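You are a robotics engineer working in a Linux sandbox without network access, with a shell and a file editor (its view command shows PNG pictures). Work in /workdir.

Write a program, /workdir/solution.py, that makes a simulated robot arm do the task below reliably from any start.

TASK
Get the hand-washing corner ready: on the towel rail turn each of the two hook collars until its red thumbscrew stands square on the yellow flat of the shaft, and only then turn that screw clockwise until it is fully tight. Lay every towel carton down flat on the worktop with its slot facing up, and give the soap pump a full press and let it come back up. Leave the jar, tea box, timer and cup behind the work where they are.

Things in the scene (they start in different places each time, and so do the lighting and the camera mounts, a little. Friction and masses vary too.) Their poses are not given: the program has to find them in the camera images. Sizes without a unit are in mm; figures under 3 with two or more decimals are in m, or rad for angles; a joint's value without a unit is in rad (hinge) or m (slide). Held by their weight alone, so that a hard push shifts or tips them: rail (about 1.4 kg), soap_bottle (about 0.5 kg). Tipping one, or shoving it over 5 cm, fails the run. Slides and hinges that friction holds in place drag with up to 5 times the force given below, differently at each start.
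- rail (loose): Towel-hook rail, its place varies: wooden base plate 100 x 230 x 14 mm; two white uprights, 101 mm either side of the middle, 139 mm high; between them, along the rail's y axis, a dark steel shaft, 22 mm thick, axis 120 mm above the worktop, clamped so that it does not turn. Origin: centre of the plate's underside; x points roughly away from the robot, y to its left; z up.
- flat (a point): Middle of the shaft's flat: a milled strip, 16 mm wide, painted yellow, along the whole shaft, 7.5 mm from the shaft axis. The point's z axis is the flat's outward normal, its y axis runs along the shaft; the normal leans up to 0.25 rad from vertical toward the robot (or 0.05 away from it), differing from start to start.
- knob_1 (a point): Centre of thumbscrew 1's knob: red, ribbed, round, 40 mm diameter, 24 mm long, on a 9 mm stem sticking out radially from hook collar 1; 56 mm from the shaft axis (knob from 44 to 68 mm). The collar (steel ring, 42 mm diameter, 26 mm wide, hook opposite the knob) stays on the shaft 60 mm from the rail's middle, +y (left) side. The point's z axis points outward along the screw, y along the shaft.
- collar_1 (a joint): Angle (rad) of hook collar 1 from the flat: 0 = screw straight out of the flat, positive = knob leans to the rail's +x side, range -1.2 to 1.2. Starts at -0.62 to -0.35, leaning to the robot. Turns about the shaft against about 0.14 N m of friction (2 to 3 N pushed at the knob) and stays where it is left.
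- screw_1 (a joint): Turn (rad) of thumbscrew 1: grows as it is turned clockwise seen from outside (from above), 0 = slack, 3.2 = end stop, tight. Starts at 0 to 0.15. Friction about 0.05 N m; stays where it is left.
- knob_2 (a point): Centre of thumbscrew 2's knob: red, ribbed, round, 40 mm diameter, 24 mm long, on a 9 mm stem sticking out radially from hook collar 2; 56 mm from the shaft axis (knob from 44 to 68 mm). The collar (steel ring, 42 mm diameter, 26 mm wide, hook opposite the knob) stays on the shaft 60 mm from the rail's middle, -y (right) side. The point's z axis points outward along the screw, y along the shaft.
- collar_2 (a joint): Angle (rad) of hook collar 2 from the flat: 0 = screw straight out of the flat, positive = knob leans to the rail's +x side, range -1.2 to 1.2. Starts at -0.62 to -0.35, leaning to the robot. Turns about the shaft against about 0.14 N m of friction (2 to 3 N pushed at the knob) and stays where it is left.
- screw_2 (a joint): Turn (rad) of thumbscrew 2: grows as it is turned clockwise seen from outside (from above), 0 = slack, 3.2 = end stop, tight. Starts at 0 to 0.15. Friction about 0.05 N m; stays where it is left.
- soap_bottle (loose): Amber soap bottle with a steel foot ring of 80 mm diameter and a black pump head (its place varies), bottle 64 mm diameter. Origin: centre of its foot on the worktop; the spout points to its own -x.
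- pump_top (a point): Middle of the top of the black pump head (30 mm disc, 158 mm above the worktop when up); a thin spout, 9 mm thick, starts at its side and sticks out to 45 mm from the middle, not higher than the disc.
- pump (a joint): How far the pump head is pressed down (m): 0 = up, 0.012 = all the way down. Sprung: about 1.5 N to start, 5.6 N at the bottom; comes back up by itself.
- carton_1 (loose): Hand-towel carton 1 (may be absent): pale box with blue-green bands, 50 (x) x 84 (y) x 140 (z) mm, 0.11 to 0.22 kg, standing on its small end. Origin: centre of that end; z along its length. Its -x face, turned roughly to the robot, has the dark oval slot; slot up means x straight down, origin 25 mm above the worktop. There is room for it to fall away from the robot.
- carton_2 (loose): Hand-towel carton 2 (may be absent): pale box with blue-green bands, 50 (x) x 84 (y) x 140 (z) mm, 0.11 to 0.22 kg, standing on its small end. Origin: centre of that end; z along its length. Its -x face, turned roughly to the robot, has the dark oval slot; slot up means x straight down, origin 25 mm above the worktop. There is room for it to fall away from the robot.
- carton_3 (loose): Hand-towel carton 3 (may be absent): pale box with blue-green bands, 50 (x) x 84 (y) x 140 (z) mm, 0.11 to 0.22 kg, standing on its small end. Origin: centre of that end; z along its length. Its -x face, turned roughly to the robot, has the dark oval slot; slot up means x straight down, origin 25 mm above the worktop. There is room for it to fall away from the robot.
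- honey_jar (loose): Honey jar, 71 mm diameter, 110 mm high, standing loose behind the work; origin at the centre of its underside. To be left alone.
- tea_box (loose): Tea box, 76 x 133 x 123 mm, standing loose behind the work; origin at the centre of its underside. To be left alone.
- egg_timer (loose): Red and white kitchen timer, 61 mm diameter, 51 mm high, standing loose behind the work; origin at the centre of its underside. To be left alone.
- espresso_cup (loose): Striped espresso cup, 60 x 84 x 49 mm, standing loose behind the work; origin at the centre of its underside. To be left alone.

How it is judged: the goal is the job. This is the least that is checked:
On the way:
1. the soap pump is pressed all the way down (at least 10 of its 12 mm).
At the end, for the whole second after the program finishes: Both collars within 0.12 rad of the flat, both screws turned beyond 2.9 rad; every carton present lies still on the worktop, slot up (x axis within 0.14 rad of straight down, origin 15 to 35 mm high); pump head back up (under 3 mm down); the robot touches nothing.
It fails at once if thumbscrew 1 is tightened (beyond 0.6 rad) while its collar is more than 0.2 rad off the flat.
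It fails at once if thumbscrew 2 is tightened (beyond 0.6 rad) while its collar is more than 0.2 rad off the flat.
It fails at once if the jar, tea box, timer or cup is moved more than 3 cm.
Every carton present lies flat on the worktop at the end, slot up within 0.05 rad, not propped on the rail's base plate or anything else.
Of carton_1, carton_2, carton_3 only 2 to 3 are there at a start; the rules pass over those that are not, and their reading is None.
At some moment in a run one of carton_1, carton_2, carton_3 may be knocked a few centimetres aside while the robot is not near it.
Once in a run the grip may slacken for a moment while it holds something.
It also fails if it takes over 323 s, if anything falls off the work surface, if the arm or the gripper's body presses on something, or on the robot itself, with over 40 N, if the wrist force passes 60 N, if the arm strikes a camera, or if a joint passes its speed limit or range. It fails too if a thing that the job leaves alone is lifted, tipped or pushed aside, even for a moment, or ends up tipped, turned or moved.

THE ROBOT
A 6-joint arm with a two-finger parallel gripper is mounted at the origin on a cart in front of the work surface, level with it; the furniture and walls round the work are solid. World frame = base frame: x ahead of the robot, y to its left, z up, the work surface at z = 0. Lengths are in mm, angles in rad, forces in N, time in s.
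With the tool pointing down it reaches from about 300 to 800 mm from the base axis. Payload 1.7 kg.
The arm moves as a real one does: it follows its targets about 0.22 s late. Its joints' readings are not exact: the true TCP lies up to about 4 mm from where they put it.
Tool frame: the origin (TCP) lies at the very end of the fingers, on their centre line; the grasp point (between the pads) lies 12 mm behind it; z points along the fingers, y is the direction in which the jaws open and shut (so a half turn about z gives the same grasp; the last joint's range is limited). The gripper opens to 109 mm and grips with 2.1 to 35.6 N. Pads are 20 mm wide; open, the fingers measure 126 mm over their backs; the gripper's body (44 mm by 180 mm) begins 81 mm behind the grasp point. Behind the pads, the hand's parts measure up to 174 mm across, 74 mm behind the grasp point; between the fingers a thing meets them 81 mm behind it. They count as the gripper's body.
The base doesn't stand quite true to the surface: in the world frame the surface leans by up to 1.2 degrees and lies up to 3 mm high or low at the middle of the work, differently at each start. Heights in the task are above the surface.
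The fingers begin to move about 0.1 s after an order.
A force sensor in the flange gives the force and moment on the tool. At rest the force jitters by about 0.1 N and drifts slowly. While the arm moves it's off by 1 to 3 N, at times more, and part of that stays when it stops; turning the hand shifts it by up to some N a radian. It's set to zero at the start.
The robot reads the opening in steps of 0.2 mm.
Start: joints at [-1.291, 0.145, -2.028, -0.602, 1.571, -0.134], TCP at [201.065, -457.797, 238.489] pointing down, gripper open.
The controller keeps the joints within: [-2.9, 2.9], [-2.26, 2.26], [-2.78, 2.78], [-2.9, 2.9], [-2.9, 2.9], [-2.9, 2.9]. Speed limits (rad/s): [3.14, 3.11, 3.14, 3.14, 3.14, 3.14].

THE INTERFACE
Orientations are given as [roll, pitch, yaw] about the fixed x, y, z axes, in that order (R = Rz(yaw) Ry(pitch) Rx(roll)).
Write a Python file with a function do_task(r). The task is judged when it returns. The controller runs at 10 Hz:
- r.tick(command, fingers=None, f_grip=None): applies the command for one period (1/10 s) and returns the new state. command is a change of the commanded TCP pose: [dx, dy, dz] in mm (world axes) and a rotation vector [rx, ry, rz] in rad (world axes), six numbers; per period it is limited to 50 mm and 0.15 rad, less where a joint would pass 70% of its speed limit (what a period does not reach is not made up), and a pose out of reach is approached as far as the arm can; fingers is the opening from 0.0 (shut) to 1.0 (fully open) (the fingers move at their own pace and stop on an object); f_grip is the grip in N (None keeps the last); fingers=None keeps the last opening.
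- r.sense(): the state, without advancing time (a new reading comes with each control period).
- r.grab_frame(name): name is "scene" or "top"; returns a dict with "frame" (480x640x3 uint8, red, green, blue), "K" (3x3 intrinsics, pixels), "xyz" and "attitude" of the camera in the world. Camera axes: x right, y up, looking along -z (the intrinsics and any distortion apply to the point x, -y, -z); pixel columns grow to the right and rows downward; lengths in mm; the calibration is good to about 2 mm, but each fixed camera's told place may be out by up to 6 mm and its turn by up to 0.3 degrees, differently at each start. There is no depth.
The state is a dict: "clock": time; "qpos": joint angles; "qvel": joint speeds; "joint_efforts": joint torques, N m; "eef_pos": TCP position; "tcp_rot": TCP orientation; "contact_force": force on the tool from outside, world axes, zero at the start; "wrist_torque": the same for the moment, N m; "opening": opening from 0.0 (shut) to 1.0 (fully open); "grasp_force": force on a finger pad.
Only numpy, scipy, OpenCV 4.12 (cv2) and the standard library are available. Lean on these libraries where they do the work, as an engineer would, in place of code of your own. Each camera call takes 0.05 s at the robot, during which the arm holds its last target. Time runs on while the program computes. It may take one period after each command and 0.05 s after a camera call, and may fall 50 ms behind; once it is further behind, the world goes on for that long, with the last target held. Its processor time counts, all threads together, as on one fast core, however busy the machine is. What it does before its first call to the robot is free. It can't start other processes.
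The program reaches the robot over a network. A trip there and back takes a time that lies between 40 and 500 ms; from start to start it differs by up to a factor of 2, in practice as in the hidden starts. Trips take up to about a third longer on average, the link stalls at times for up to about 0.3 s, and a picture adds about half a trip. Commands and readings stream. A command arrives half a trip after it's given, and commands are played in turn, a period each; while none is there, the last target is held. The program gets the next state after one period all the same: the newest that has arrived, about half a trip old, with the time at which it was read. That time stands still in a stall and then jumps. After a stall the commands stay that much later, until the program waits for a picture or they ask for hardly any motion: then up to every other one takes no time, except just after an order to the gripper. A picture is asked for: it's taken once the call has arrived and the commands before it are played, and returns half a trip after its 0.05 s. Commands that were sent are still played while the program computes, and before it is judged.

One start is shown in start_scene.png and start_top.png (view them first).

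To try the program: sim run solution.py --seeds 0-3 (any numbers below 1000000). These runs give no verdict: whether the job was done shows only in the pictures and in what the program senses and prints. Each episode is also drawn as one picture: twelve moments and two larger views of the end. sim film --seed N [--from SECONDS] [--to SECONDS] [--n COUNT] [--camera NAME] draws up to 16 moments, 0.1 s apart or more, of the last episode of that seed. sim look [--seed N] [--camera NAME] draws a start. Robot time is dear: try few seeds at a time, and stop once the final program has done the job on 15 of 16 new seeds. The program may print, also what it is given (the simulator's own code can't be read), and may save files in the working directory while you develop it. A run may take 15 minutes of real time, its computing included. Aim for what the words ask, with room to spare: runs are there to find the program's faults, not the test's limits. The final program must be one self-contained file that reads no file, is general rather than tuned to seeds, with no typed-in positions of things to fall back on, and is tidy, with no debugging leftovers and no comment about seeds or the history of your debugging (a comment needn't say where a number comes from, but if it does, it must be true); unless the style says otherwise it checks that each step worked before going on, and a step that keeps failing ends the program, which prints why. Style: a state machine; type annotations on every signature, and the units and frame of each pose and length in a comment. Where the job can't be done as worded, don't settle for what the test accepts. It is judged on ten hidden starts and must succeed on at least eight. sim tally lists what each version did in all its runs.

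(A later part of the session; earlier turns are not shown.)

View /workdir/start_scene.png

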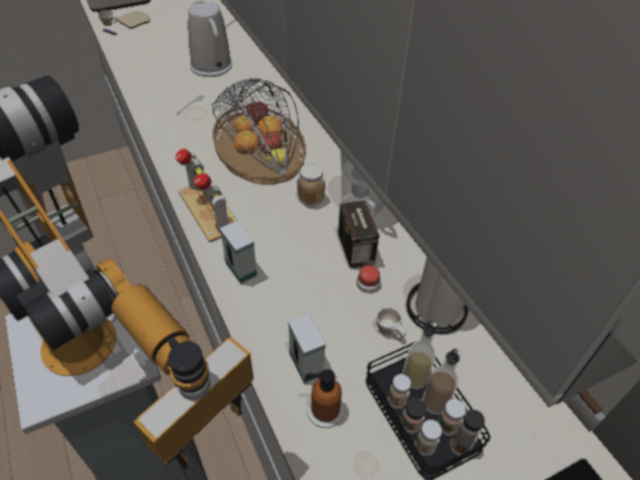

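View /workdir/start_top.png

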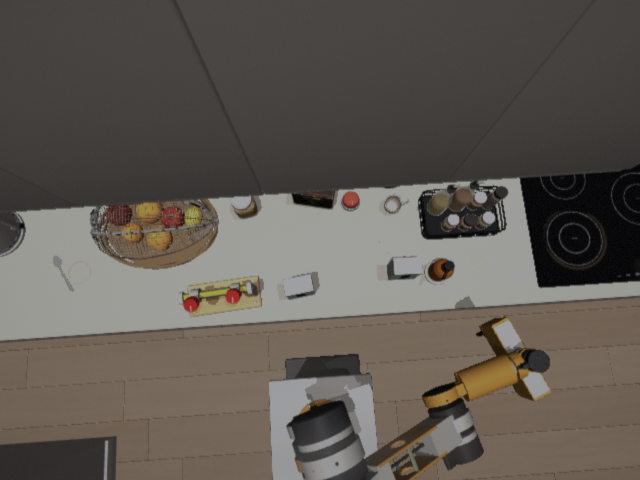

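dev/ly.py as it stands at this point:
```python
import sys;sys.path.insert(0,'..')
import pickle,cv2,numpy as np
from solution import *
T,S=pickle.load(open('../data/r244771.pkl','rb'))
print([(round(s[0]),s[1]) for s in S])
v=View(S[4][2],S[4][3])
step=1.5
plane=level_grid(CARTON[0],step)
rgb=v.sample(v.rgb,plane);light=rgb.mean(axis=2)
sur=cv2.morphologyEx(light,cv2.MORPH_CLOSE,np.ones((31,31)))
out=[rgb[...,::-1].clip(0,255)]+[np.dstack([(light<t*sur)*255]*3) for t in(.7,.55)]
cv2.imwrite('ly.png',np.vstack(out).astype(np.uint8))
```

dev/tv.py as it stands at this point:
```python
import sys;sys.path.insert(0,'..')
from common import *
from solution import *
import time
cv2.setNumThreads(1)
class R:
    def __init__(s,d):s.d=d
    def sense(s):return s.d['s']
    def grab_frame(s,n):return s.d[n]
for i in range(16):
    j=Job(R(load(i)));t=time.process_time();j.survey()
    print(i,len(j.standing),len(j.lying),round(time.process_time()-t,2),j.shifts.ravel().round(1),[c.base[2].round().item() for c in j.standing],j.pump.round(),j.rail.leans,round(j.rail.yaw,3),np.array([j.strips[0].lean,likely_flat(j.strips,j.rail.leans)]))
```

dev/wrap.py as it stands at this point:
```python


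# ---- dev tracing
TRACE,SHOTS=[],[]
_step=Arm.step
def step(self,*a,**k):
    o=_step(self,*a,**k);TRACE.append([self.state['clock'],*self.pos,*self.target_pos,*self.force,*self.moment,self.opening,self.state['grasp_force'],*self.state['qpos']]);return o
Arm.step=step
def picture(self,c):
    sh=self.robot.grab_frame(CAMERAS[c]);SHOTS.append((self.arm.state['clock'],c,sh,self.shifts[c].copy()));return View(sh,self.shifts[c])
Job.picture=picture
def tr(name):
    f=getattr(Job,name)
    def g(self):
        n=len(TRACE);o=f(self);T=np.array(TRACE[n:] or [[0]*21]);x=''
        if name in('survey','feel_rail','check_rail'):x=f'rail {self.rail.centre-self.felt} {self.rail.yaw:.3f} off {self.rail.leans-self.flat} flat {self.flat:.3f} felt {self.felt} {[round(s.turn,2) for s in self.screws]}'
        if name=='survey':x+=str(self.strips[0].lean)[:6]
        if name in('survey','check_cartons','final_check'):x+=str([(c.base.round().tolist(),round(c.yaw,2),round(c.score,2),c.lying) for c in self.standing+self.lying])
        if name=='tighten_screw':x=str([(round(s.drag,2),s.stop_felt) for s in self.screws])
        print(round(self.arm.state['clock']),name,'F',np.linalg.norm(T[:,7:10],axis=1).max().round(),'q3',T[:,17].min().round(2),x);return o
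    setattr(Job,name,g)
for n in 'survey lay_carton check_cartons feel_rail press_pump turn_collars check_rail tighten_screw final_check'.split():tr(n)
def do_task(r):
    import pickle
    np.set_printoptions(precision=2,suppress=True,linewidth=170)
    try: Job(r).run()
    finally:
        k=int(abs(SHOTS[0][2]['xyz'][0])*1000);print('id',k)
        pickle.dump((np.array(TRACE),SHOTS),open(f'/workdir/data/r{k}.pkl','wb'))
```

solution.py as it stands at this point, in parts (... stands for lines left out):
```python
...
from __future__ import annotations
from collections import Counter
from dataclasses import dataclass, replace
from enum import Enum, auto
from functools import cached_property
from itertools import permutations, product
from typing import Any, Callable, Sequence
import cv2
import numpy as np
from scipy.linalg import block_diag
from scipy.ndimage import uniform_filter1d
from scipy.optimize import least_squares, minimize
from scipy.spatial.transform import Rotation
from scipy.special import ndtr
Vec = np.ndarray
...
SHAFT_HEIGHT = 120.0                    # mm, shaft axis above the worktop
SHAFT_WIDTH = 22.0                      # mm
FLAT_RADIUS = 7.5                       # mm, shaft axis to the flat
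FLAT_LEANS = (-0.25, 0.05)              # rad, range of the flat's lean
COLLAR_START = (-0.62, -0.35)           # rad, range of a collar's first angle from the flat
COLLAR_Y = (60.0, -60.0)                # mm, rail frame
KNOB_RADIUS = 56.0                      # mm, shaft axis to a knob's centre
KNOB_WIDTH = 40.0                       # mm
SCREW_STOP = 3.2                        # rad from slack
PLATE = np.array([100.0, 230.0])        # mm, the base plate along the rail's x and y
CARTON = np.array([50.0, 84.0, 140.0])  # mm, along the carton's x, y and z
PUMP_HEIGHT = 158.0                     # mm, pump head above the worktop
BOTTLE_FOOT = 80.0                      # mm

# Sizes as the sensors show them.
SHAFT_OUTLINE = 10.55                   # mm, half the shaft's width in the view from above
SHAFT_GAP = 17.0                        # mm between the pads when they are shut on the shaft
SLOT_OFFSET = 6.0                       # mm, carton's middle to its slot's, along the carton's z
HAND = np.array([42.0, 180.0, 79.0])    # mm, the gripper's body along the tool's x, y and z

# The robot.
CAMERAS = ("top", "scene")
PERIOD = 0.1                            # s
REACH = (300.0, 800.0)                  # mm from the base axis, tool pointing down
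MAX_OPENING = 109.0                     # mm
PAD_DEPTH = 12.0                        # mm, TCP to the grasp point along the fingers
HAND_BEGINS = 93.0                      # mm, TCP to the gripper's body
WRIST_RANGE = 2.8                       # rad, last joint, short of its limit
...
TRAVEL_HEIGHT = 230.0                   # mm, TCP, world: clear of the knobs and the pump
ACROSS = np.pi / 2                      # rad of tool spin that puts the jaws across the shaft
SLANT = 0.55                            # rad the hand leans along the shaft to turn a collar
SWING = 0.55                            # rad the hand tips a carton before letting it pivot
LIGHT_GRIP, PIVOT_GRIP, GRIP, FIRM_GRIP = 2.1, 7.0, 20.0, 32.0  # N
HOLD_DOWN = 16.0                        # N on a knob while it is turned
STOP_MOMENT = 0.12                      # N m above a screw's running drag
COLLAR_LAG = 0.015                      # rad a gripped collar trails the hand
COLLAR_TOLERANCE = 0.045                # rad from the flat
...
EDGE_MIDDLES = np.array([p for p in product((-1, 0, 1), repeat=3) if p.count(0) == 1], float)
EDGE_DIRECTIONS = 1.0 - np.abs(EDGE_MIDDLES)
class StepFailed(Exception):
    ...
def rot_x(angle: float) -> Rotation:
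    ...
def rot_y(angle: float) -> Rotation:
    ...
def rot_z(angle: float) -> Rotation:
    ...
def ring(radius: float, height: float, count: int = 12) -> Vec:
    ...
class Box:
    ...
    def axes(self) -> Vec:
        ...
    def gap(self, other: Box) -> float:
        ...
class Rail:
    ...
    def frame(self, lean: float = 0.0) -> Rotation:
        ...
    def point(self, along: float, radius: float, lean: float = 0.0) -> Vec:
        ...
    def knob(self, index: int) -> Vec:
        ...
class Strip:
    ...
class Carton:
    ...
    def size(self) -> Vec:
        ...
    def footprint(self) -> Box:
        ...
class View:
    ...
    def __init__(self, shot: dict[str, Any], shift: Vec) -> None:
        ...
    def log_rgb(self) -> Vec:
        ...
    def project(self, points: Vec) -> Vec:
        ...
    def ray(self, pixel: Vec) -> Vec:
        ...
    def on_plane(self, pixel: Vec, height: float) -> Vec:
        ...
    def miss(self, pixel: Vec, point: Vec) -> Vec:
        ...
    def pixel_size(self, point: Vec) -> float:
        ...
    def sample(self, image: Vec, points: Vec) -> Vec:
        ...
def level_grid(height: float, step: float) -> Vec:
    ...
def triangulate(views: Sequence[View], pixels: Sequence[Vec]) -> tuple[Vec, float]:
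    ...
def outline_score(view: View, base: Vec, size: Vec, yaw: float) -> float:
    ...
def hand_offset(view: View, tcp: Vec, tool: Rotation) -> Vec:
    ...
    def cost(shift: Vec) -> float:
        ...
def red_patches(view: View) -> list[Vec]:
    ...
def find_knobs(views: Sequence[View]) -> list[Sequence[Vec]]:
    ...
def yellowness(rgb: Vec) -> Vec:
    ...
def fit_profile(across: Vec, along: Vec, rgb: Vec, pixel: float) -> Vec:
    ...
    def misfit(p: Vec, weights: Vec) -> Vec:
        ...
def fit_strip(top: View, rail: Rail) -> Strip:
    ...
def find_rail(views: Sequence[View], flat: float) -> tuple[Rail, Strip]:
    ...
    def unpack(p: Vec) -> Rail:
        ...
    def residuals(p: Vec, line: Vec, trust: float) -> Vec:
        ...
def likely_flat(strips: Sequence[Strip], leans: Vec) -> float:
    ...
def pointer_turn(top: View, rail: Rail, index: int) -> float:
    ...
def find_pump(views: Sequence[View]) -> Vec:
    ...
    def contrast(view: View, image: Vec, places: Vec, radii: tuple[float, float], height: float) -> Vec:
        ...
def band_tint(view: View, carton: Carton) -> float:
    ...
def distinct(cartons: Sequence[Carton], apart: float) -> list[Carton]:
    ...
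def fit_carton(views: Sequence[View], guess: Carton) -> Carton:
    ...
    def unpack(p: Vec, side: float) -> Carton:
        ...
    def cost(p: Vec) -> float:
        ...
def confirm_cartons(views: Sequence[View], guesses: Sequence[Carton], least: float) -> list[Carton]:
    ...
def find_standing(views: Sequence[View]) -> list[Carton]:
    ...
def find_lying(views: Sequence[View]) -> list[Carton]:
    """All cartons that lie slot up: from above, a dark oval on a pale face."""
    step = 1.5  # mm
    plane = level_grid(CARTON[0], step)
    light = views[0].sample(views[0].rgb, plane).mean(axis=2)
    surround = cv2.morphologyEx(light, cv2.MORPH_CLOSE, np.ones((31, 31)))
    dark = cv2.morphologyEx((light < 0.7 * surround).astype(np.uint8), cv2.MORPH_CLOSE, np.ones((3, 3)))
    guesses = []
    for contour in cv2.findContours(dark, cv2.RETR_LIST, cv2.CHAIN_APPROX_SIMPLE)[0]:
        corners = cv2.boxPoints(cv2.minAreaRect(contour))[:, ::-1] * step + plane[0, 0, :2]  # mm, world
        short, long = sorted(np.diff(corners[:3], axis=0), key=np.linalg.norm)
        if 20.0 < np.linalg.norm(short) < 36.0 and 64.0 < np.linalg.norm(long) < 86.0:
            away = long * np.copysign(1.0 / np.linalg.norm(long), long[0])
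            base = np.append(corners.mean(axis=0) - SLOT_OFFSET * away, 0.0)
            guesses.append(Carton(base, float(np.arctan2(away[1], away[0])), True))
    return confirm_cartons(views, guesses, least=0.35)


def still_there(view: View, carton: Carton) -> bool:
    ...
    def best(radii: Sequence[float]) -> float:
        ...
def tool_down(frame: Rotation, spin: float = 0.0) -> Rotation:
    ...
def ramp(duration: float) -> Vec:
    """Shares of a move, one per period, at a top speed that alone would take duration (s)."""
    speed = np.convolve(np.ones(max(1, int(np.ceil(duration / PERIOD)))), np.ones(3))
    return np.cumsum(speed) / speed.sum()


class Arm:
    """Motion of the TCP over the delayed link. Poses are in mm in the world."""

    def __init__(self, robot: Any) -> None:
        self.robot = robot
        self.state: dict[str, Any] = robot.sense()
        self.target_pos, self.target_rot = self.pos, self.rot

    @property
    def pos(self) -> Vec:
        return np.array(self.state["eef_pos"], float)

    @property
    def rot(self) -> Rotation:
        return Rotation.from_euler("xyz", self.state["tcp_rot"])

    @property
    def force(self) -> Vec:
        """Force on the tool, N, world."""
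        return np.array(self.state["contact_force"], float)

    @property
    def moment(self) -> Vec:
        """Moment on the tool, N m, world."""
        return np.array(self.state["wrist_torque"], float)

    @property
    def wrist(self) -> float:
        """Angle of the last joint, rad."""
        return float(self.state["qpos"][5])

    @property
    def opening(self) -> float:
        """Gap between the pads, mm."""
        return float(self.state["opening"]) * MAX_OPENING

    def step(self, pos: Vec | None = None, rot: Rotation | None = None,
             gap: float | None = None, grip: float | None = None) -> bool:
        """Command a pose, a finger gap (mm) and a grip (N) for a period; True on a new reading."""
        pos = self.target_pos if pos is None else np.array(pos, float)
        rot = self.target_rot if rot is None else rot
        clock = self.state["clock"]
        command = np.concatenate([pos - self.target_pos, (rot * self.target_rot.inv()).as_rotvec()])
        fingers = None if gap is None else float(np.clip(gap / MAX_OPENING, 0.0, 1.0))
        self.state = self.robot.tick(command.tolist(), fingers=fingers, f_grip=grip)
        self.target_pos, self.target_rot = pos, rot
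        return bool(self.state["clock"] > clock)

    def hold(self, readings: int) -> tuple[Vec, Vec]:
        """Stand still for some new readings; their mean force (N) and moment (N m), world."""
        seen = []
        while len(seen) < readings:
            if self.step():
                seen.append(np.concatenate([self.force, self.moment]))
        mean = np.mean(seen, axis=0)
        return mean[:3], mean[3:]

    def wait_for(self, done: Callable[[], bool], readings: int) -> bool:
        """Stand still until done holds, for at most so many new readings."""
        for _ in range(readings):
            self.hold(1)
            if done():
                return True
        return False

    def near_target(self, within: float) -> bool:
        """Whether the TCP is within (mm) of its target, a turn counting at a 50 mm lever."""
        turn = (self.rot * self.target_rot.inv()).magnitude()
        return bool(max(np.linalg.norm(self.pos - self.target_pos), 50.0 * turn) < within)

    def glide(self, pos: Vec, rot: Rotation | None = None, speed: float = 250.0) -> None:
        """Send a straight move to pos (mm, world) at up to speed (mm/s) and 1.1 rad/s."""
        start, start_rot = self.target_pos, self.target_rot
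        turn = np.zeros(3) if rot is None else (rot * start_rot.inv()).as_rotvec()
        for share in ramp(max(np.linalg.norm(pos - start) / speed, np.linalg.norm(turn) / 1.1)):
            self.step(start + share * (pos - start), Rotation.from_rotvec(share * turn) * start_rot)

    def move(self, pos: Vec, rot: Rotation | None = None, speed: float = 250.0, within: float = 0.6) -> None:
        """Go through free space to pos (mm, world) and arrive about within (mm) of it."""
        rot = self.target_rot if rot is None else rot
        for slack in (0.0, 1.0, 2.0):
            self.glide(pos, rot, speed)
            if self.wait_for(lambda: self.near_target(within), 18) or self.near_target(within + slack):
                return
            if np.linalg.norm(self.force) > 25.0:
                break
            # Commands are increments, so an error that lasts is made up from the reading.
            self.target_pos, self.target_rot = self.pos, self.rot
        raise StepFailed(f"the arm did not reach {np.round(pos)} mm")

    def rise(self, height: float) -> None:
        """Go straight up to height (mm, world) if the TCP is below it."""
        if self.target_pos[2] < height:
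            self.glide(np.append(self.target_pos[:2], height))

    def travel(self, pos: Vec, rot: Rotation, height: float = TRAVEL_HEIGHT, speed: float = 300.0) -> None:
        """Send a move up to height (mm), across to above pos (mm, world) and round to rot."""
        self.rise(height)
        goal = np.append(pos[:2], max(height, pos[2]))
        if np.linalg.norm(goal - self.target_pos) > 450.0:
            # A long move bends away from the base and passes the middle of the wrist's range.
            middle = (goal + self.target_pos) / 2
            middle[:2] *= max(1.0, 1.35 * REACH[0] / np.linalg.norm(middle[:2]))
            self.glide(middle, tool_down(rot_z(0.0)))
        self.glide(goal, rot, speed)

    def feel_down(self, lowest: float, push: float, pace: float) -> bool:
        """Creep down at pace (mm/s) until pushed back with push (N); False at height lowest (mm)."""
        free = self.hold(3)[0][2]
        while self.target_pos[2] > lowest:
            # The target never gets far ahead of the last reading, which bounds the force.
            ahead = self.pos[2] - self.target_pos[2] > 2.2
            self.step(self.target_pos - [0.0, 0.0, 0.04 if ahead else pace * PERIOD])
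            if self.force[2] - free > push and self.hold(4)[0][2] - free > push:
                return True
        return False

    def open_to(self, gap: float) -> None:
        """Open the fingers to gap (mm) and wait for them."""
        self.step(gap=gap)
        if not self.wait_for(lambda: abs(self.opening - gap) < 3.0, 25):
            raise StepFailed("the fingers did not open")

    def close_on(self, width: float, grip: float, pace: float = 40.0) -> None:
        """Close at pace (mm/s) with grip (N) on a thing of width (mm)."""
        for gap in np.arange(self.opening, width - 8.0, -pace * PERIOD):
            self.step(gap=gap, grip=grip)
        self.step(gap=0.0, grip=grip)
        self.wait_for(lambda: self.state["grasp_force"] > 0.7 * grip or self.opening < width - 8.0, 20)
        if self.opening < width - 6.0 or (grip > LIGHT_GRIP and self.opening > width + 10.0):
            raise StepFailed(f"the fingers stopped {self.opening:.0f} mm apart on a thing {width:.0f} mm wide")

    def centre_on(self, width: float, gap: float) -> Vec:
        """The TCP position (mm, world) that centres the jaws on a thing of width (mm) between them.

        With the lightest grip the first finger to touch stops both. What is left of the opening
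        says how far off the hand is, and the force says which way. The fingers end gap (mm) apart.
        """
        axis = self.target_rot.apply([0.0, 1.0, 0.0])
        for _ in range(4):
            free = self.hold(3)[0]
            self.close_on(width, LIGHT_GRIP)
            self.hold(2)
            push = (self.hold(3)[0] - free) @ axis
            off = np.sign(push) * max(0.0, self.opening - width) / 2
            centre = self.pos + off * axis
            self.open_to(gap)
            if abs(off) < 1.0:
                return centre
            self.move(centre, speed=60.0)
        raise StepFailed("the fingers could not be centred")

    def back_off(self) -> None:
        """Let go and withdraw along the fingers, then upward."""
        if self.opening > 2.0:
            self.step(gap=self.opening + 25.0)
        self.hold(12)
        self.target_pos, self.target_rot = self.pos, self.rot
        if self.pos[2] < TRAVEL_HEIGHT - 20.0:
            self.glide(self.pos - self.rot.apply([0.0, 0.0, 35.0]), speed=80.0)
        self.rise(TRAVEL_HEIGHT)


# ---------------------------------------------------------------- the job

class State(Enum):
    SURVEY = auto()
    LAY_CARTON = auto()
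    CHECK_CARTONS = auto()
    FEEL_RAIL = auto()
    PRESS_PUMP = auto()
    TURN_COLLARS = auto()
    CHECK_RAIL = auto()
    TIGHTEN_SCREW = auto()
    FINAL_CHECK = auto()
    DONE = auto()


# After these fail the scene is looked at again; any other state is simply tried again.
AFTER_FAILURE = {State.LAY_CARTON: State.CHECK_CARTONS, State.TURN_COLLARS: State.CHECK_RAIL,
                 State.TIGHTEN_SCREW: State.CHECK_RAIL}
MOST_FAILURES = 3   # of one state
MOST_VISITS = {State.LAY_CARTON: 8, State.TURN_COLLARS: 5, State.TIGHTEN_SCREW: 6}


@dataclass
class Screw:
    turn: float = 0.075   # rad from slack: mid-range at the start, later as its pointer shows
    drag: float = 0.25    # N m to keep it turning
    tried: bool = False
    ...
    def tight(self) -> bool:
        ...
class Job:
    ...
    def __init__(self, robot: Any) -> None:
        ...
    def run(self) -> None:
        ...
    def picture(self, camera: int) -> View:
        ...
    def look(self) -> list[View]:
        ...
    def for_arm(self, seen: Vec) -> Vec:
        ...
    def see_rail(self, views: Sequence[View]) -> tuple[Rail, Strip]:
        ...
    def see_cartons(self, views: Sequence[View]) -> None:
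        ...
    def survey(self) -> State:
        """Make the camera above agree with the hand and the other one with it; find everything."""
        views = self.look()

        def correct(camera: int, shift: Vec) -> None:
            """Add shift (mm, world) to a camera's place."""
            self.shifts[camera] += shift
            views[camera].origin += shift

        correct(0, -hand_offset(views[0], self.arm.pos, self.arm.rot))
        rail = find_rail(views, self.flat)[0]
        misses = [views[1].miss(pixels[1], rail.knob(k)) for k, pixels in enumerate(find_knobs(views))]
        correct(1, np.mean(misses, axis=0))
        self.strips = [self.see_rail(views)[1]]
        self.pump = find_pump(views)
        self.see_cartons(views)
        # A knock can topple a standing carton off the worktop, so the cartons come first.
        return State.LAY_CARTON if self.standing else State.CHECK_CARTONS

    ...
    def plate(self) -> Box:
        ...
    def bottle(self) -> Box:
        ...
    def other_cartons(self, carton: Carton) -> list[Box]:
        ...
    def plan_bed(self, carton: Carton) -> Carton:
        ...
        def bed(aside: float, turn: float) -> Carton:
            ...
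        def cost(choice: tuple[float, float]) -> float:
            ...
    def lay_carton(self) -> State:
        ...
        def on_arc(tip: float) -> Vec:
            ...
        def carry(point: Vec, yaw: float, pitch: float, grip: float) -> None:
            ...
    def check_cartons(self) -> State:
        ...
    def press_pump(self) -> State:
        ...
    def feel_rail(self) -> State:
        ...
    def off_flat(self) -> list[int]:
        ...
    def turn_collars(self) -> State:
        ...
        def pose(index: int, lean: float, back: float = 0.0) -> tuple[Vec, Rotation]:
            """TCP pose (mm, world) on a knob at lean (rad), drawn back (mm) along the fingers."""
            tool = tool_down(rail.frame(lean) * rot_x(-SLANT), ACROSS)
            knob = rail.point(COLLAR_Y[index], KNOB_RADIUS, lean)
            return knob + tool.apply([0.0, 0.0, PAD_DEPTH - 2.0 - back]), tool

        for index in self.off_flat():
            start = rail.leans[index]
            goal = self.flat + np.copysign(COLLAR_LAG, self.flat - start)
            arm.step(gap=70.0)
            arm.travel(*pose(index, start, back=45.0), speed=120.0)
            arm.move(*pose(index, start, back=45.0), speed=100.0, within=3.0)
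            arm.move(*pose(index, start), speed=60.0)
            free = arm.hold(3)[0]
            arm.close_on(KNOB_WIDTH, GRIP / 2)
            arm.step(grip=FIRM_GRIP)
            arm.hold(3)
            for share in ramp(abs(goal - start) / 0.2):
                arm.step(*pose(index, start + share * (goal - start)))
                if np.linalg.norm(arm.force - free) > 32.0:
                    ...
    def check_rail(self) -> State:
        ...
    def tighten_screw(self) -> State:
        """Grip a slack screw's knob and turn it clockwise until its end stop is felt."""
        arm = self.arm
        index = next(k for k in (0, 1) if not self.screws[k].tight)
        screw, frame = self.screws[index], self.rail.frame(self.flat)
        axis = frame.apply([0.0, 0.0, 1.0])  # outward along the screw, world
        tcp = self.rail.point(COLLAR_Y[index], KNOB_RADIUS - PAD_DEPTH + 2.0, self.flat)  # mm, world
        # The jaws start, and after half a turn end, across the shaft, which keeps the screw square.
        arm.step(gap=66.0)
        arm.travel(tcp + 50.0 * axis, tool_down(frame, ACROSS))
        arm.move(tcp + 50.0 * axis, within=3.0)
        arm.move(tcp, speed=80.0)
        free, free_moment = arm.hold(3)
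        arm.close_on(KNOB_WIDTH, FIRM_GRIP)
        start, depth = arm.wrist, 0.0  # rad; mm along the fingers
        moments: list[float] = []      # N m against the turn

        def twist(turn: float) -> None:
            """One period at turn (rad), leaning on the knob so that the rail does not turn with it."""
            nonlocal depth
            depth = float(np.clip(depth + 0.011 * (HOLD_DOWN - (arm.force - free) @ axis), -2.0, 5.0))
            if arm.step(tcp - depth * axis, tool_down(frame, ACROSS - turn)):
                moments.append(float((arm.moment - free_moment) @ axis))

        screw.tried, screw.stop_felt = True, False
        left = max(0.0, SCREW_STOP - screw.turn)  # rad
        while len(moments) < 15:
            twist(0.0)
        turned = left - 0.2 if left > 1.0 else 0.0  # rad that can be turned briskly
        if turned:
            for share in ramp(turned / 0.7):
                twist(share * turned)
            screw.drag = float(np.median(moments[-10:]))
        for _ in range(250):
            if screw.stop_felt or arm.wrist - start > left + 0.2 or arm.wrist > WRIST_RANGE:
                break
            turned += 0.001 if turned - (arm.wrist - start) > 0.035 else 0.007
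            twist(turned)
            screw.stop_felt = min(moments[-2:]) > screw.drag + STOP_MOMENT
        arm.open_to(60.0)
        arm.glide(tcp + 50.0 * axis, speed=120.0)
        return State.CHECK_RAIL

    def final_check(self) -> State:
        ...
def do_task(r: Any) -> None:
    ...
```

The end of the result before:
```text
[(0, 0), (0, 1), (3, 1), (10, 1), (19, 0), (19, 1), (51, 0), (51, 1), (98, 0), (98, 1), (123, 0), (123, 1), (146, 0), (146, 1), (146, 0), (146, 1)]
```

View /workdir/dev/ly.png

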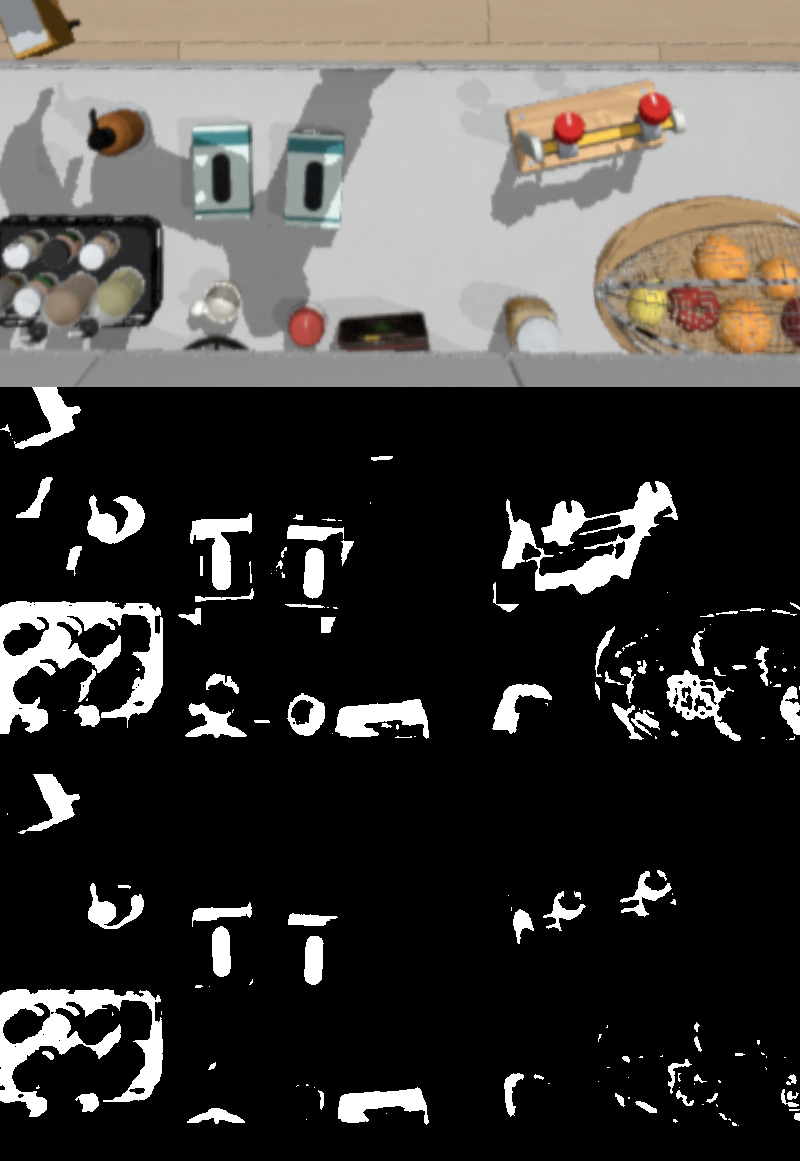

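```bash
cd /workdir; python3 - <<'E'
s=open('solution.py').read()
def rep(a,b):
    global s
    assert s.count(a)==1,a
    s=s.replace(a,b)
rep('''    dark = cv2.morphologyEx((light < 0.7 * surround).astype(np.uint8), cv2.MORPH_CLOSE, np.ones((3, 3)))
    guesses = []
    for contour in cv2.findContours(dark, cv2.RETR_LIST, cv2.CHAIN_APPROX_SIMPLE)[0]:
''','''    contours = []
    for level in (0.4, 0.55, 0.7):  # a shadow can join the slot to a band, and glare can break it up
        dark = cv2.morphologyEx((light < level * surround).astype(np.uint8), cv2.MORPH_CLOSE, np.ones((3, 3)))
        contours += cv2.findContours(dark, cv2.RETR_LIST, cv2.CHAIN_APPROX_SIMPLE)[0]
    guesses = []
    for contour in contours:
''')
rep("confirm_cartons(views, guesses, least=0.35)","confirm_cartons(views, distinct(guesses, 25.0), least=0.35)")
rep('''along the tool's x, y and z

''','''along the tool's x, y and z
HAND_BIAS = np.array([4.0, 0.0, 0.0])   # mm, world: mean error of a camera set by the hand's outline

''')
rep("correct(0, -hand_offset(views[0], self.arm.pos, self.arm.rot))","correct(0, HAND_BIAS - hand_offset(views[0], self.arm.pos, self.arm.rot))")
rep("    drag: float = 0.25    # N m to keep it turning\n","")
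rep('''rad that can be turned briskly
''','''rad that can be turned briskly
        drag = 0.25                                 # N m to keep it turning: the most, unless measured
''')
rep("screw.drag = float","drag = float")
rep("screw.drag + STOP","drag + STOP")
rep("np.linalg.norm(arm.force - free) > 32.0","np.linalg.norm(arm.force - free) > 38.0")
open('solution.py','w').write(s)
E
sed -i 's/(round(s.drag,2),s.stop_felt)/s.stop_felt/' dev/wrap.py
cat > dev/ly.py <<'E'
import sys;sys.path.insert(0,'..')
import pickle,cv2,glob,numpy as np
from solution import *
for f in sorted(glob.glob('../data/r*.pkl')):
    try:
        T,S=pickle.load(open(f,'rb'))
        o=[]
        for a,b in zip(S,S[1:]):
            if a[1]==0 and b[1]==1:
                L=find_lying([View(a[2],a[3]),View(b[2],b[3])]);o.append((round(a[0]),[round(c.score,2) for c in L]))
        print(f,o)
    except Exception as e: print(f,'skip',type(e))
E
cd dev; python3 ly.py; python3 tv.py
```

```text
../data/r244771.pkl [(0, []), (19, [0.49, 0.45]), (51, [0.5, 0.47]), (98, [0.5, 0.46]), (123, [0.5, 0.47]), (146, [0.5, 0.45]), (146, [0.49, 0.46])]
../data/r248747.pkl [(0, []), (30, [0.58, 0.57, 0.56]), (65, [0.58, 0.57, 0.57]), (113, [0.58, 0.57, 0.56]), (139, [0.58, 0.57, 0.56]), (163, [0.58, 0.57, 0.56]), (163, [0.58, 0.57, 0.56])]
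../data/r262208.pkl [(0, []), (30, [0.53, 0.52, 0.51]), (62, [0.53, 0.52, 0.5]), (96, [0.53, 0.52, 0.5]), (126, [0.53, 0.52, 0.5]), (150, [0.53, 0.52, 0.51]), (170, [0.53, 0.52, 0.51])]
../data/r268840.pkl [(0, []), (26, [0.55, 0.54, 0.51]), (58, [0.55, 0.53, 0.51]), (107, [0.55, 0.55, 0.51]), (131, [0.55, 0.55, 0.51]), (154, [0.55, 0.54, 0.51]), (154, [0.55, 0.54, 0.51])]
../data/r268852.pkl [(0, []), (30, [0.6, 0.5]), (33, [0.61, 0.56, 0.48]), (98, [0.61, 0.56, 0.48]), (162, [0.6, 0.56, 0.48])]
../data/r280034.pkl [(0, []), (22, [0.55, 0.52]), (57, [0.55, 0.52]), (104, [0.56, 0.52]), (129, [0.56, 0.52]), (152, [0.55, 0.52]), (152, [0.55, 0.52])]
../data/r284141.pkl [(0, []), (20, [0.57, 0.53]), (50, [0.57, 0.53]), (98, [0.59, 0.53]), (123, [0.57, 0.53]), (146, [0.57, 0.53]), (146, [0.57, 0.53])]
../data/r288959.pkl [(0, []), (29, [0.56, 0.52, 0.5]), (60, [0.56, 0.54, 0.52]), (91, [0.56, 0.54, 0.52]), (116, [0.56, 0.54, 0.52]), (143, [0.56, 0.54, 0.52]), (160, [0.56, 0.54, 0.52])]
../data/r295727.pkl [(0, []), (20, [0.58, 0.55]), (52, [0.56, 0.55]), (102, [0.56, 0.55]), (127, [0.56, 0.55]), (151, [0.56, 0.55]), (151, [0.56, 0.55])]
../data/r296266.pkl [(0, []), (28, [0.56, 0.53, 0.52]), (75, [0.56, 0.53, 0.52]), (90, [0.57, 0.54, 0.53]), (113, [0.56, 0.53, 0.52]), (141, [0.57, 0.54, 0.52])]
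../data/r301030.pkl [(0, []), (17, [0.56, 0.55]), (31, [0.56, 0.56, 0.55]), (67, [0.57, 0.56, 0.55]), (115, [0.57, 0.56, 0.55]), (139, [0.56, 0.56, 0.55]), (164, [0.56, 0.56, 0.55]), (164, [0.56, 0.56, 0.55])]
0 3 0 3.46 [-0.7 -0.4  0.   4.3 -7.1 -7.9] [-3.0, -7.0, -9.0] [ 439. -440.  158.] [-0.525 -0.739] 0.297 [-0.094 -0.126]
1 3 0 2.1 [ 4.6 -7.3  0.  -2.2 -2.1 -3. ] [-4.0, -2.0, -3.0] [ 403. -412.  158.] [-0.653 -0.55 ] 0.368 [-0.074 -0.087]
2 3 0 2.59 [-2.6 -0.3  0.   4.9 -4.7 -4.7] [-3.0, -2.0, -3.0] [ 440. -421.  158.] [-0.501 -0.65 ] -0.102 [-0.102 -0.097]
3 3 0 2.56 [0.1 4.4 0.  1.3 3.7 4.6] [-1.0, 1.0, -1.0] [ 403. -431.  158.] [-0.707 -0.698] 0.17 [-0.229 -0.217]
4 2 0 2.68 [ 8.4 -4.3  0.  11.4 -5.9 -4.1] [-5.0, -3.0] [ 435. -407.  158.] [-0.573 -0.47 ] -0.108 [-0.037 -0.037]
5 3 0 2.31 [ 4.6 -2.   0.   6.6 -3.1 -2.2] [-7.0, -10.0, -6.0] [ 459. -419.  158.] [-0.706 -0.718] 0.006 [-0.103 -0.127]
6 2 0 1.77 [-0.1  2.1  0.  -2.1 -4.5 -5.7] [0.0, -3.0] [ 411. -453.  158.] [-0.421 -0.426] 0.06 [0.055 0.04 ]
7 3 0 3.36 [-0.6 -0.5  0.   1.  -3.3 -4. ] [-10.0, -4.0, -6.0] [ 425. -437.  158.] [-0.542 -0.772] -0.025 [-0.147 -0.162]
8 2 0 2.93 [ 2.1  2.7  0.  -4.7  2.   1.1] [-1.0, -1.0] [ 432. -414.  158.] [-0.5   -0.382] -0.097 [0.026 0.023]
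9 3 0 3.21 [-4.5 -3.1  0.   6.2 -5.9 -5.1] [-1.0, 0.0, -1.0] [ 429. -428.  158.] [-0.409 -0.425] 0.273 [-0.039 -0.023]
10 3 0 1.56 [ 1.  -2.9  0.  -2.6 -6.9 -9.1] [-7.0, -3.0, -3.0] [ 458. -408.  158.] [-0.669 -0.52 ] -0.074 [-0.013 -0.054]
11 3 0 3.2 [10.4  3.3  0.   9.1  4.8  7.6] [2.0, 2.0, 2.0] [ 438. -431.  158.] [-0.557 -0.785] -0.134 [-0.178 -0.181]
12 3 0 2.79 [ 2.3 -5.5  0.   2.1  2.7  3.6] [1.0, -1.0, 1.0] [ 402. -411.  158.] [-0.586 -0.628] 0.141 [-0.003 -0.039]
13 3 0 2.5 [-0.8 -2.   0.   2.7 -2.  -1.7] [-1.0, -4.0, -0.0] [ 462. -438.  158.] [-0.568 -0.655] -0.012 [-0.185 -0.174]
14 3 0 4.54 [ 1.  -5.   0.   1.5 -2.9 -2.9] [-1.0, -0.0, 1.0] [ 433. -410.  158.] [-0.542 -0.488] 0.331 [-0.064 -0.058]
15 2 0 1.98 [ 0.2 -2.6  0.  -4.7 -0.8 -2.4] [-8.0, -7.0] [ 454. -407.  158.] [-0.667 -0.531] -0.125 [-0.068 -0.086]
```

```bash
cd /workdir; sed -i 's/# a shadow can join the slot to a band, and glare can break it up/# several, as a shadow can join the slot to a band/' solution.py; awk 'length>120' solution.py; python3 -m pyflakes solution.py 2>&1 | head; sim run solution.py --seeds 200-203
```

```text
seed 200: ran (162.83 s, 2.56 s of it while the program computed)
  peaks (forces smoothed over 0.04 s; joint_speed as a share of its limit): {'wrist_N': 24.92, 'joint_speed': 0.53}
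  printed:
    Done: 2 cartons lie slot up; pump pressed and released; collars [-0.015 -0.001] rad from the flat (lean -0.094); screws at [3.21, 3.19] rad, end stops felt: [True, True].
seed 201: ran (157.87 s, 3.66 s of it while the program computed)
  peaks (forces smoothed over 0.04 s; joint_speed as a share of its limit): {'wrist_N': 21.1, 'joint_speed': 0.49}
  printed:
    LAY_CARTON failed, trying again: the carton is no longer where it was seen.
    Done: 2 cartons lie slot up; pump pressed and released; collars [-0.016  0.001] rad from the flat (lean -0.050); screws at [3.16, 3.17] rad, end stops felt: [True, True].
seed 202: ran (159.33 s, 3.05 s of it while the program computed)
  peaks (forces smoothed over 0.04 s; joint_speed as a share of its limit): {'wrist_N': 23.02, 'joint_speed': 0.54}
  printed:
    Done: 3 cartons lie slot up; pump pressed and released; collars [-0.017 -0.003] rad from the flat (lean 0.016); screws at [3.16, 3.22] rad, end stops felt: [True, True].
seed 203: ran (165.46 s, 2.43 s of it while the program computed)
  peaks (forces smoothed over 0.04 s; joint_speed as a share of its limit): {'wrist_N': 27.06, 'joint_speed': 0.54}
  printed:
    Done: 3 cartons lie slot up; pump pressed and released; collars [0.001 0.005] rad from the flat (lean -0.123); screws at [3.21, 3.2] rad, end stops felt: [True, True].
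seed 200 drawn, picture: /workdir/pics/film_37_200.png
seed 201 drawn, picture: /workdir/pics/film_37_201.png
seed 202 drawn, picture: /workdir/pics/film_37_202.png
seed 203 drawn, picture: /workdir/pics/film_37_203.png
4 run
```

View /workdir/pics/film_37_201.png

View /workdir/pics/film_37_200.png

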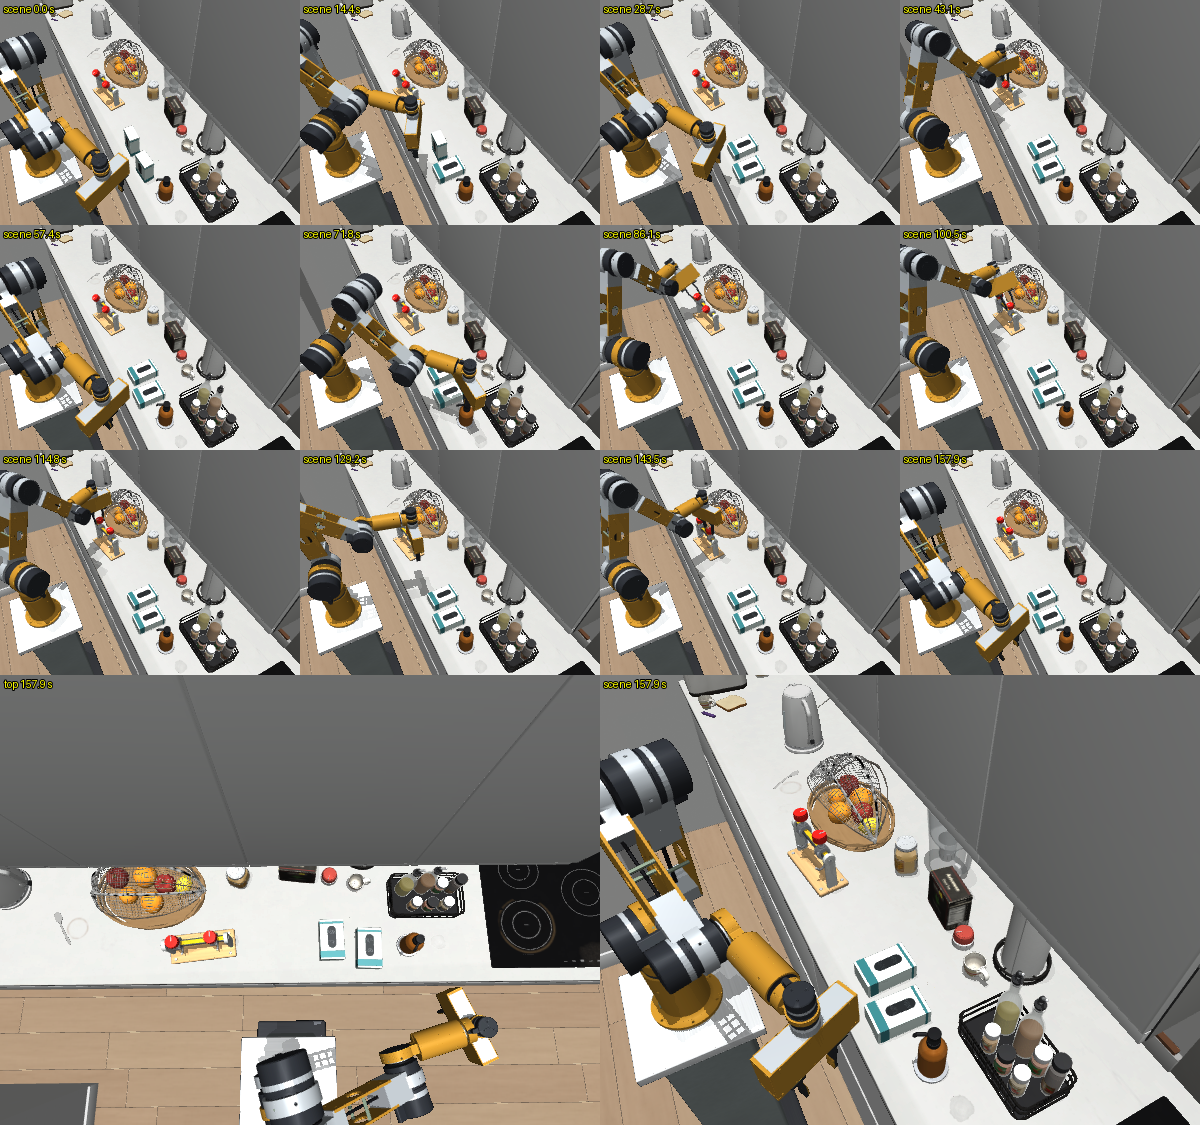

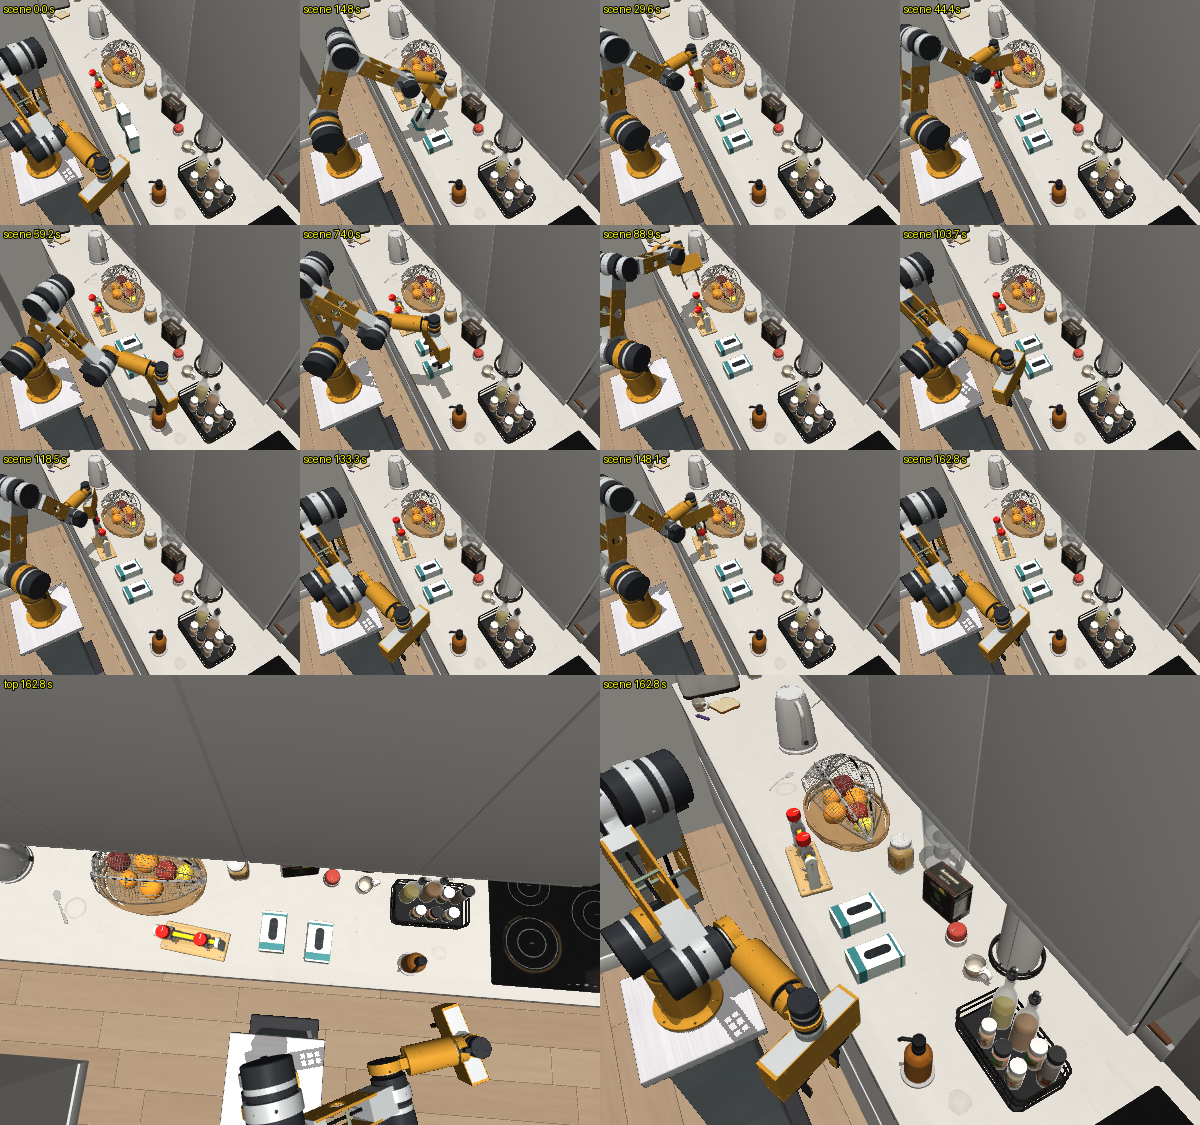

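```bash
cd /workdir; sim run solution.py --seeds 204-207; sim run solution.py --seeds 208-211
```

```text
seed 204: ran (167.33 s, 2.58 s of it while the program computed)
  peaks (forces smoothed over 0.04 s; joint_speed as a share of its limit): {'wrist_N': 25.96, 'joint_speed': 0.54}
  printed:
    Done: 3 cartons lie slot up; pump pressed and released; collars [-0.014 -0.007] rad from the flat (lean -0.227); screws at [3.24, 3.24] rad, end stops felt: [True, True].
seed 205: ran (151.73 s, 3.34 s of it while the program computed)
  peaks (forces smoothed over 0.04 s; joint_speed as a share of its limit): {'wrist_N': 24.57, 'joint_speed': 0.52}
  printed:
    Done: 2 cartons lie slot up; pump pressed and released; collars [-0.005 -0.008] rad from the flat (lean -0.143); screws at [3.23, 3.25] rad, end stops felt: [True, True].
seed 206: ran (159.41 s, 3.75 s of it while the program computed)
  peaks (forces smoothed over 0.04 s; joint_speed as a share of its limit): {'wrist_N': 23.1, 'joint_speed': 0.54}
  printed:
    Done: 2 cartons lie slot up; pump pressed and released; collars [0.002 0.005] rad from the flat (lean -0.077); screws at [3.36, 3.28] rad, end stops felt: [True, True].
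seed 207: ran (144.42 s, 3.17 s of it while the program computed)
  peaks (forces smoothed over 0.04 s; joint_speed as a share of its limit): {'wrist_N': 25.54, 'joint_speed': 0.51}
  printed:
    Done: 2 cartons lie slot up; pump pressed and released; collars [-0.021  0.006] rad from the flat (lean 0.012); screws at [3.22, 3.34] rad, end stops felt: [True, True].
seed 204 drawn, picture: /workdir/pics/film_41_204.png
seed 205 drawn, picture: /workdir/pics/film_41_205.png
seed 206 drawn, picture: /workdir/pics/film_41_206.png
seed 207 drawn, picture: /workdir/pics/film_41_207.png
4 run
seed 208: ran (170.56 s, 4.58 s of it while the program computed)
  peaks (forces smoothed over 0.04 s; joint_speed as a share of its limit): {'wrist_N': 25.64, 'joint_speed': 0.54}
  printed:
    FINAL_CHECK failed, trying again: a carton neither stands nor lies slot up.
    FINAL_CHECK failed, trying again: a carton neither stands nor lies slot up.
    FINAL_CHECK failed, trying again: a carton neither stands nor lies slot up.
    Stopped: FINAL_CHECK keeps failing: a carton neither stands nor lies slot up.
seed 209: ran (158.57 s, 3.18 s of it while the program computed)
  peaks (forces smoothed over 0.04 s; joint_speed as a share of its limit): {'wrist_N': 26.3, 'joint_speed': 0.54}
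  printed:
    Done: 3 cartons lie slot up; pump pressed and released; collars [-0.012 -0.014] rad from the flat (lean -0.171); screws at [3.25, 3.21] rad, end stops felt: [True, True].
seed 210: ran (156.02 s, 2.44 s of it while the program computed)
  peaks (forces smoothed over 0.04 s; joint_speed as a share of its limit): {'wrist_N': 25.35, 'joint_speed': 0.53}
  printed:
    Done: 3 cartons lie slot up; pump pressed and released; collars [-0.017 -0.005] rad from the flat (lean -0.094); screws at [3.26, 3.14] rad, end stops felt: [True, True].
seed 211: ran (164.06 s, 3.79 s of it while the program computed)
  peaks (forces smoothed over 0.04 s; joint_speed as a share of its limit): {'wrist_N': 32.12, 'joint_speed': 0.54}
  printed:
    LAY_CARTON failed, trying again: the carton is no longer where it was seen.
    Done: 3 cartons lie slot up; pump pressed and released; collars [-0.019  0.007] rad from the flat (lean 0.024); screws at [3.27, 3.26] rad, end stops felt: [True, True].
seed 208 drawn, picture: /workdir/pics/film_45_208.png
seed 209 drawn, picture: /workdir/pics/film_45_209.png
seed 210 drawn, picture: /workdir/pics/film_45_210.png
seed 211 drawn, picture: /workdir/pics/film_45_211.png
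4 run
```

View /workdir/pics/film_45_208.png

```bash
cd /workdir; sim film --seed 208 --from 0 --to 30 --n 16 --camera scene; sim tally | tail -2
```

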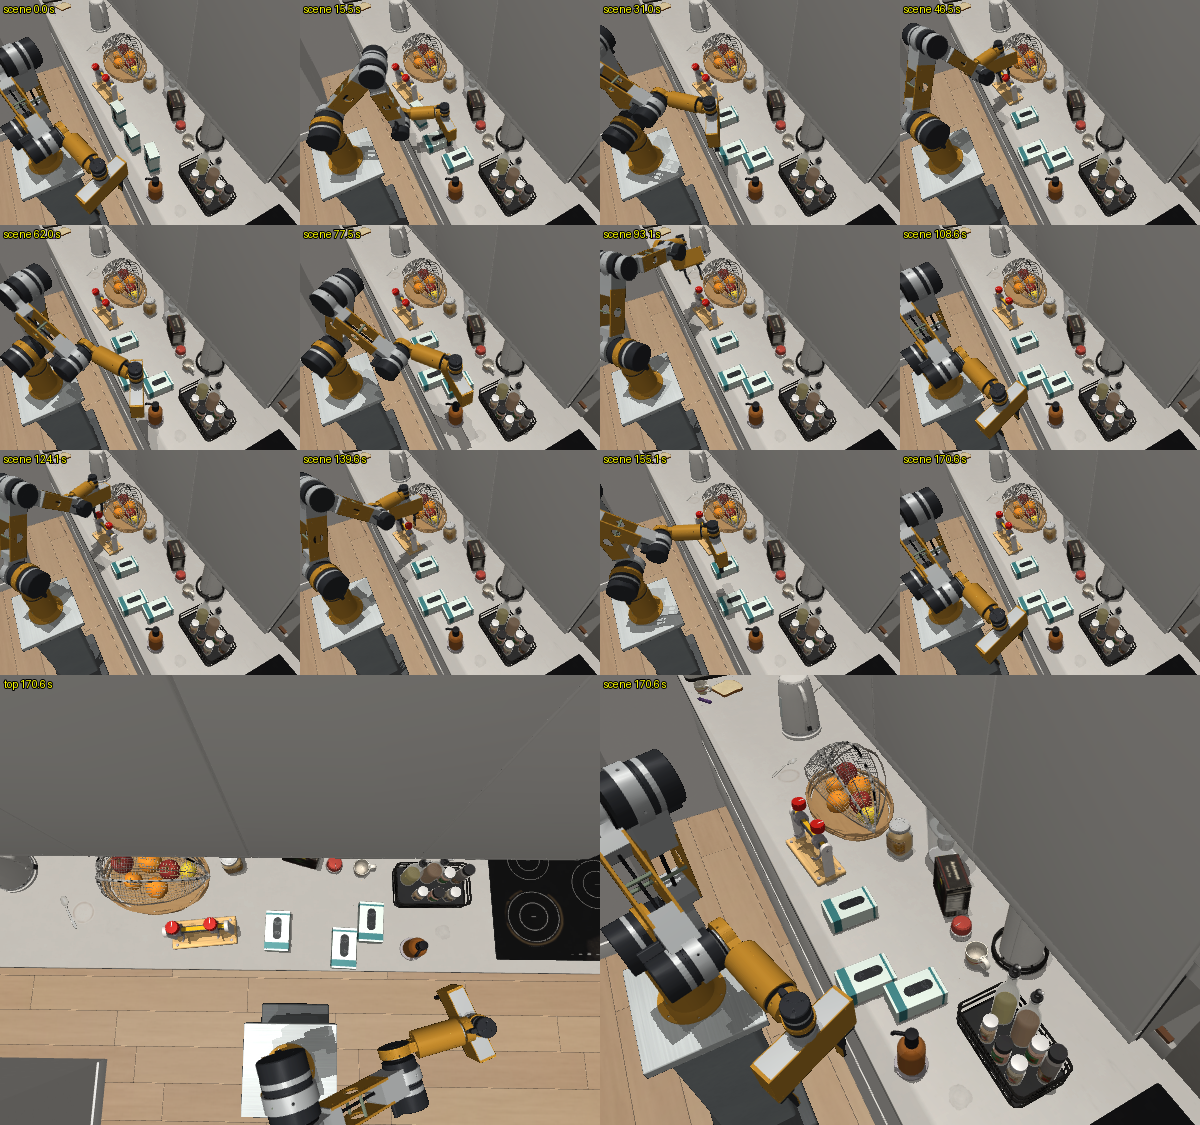

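```text
picture: /workdir/pics/part_7_208.png
version 11, dev/full.py: 4 runs, on seeds 103-106; peak wrist force 29 N, highest fall 0 mm, largest shift of a thing to be left alone 0 mm
version 12, solution.py as it stands: 12 runs, on seeds 200-211; peak wrist force 32 N, highest fall 0 mm, largest shift of a thing to be left alone 0 mm
```

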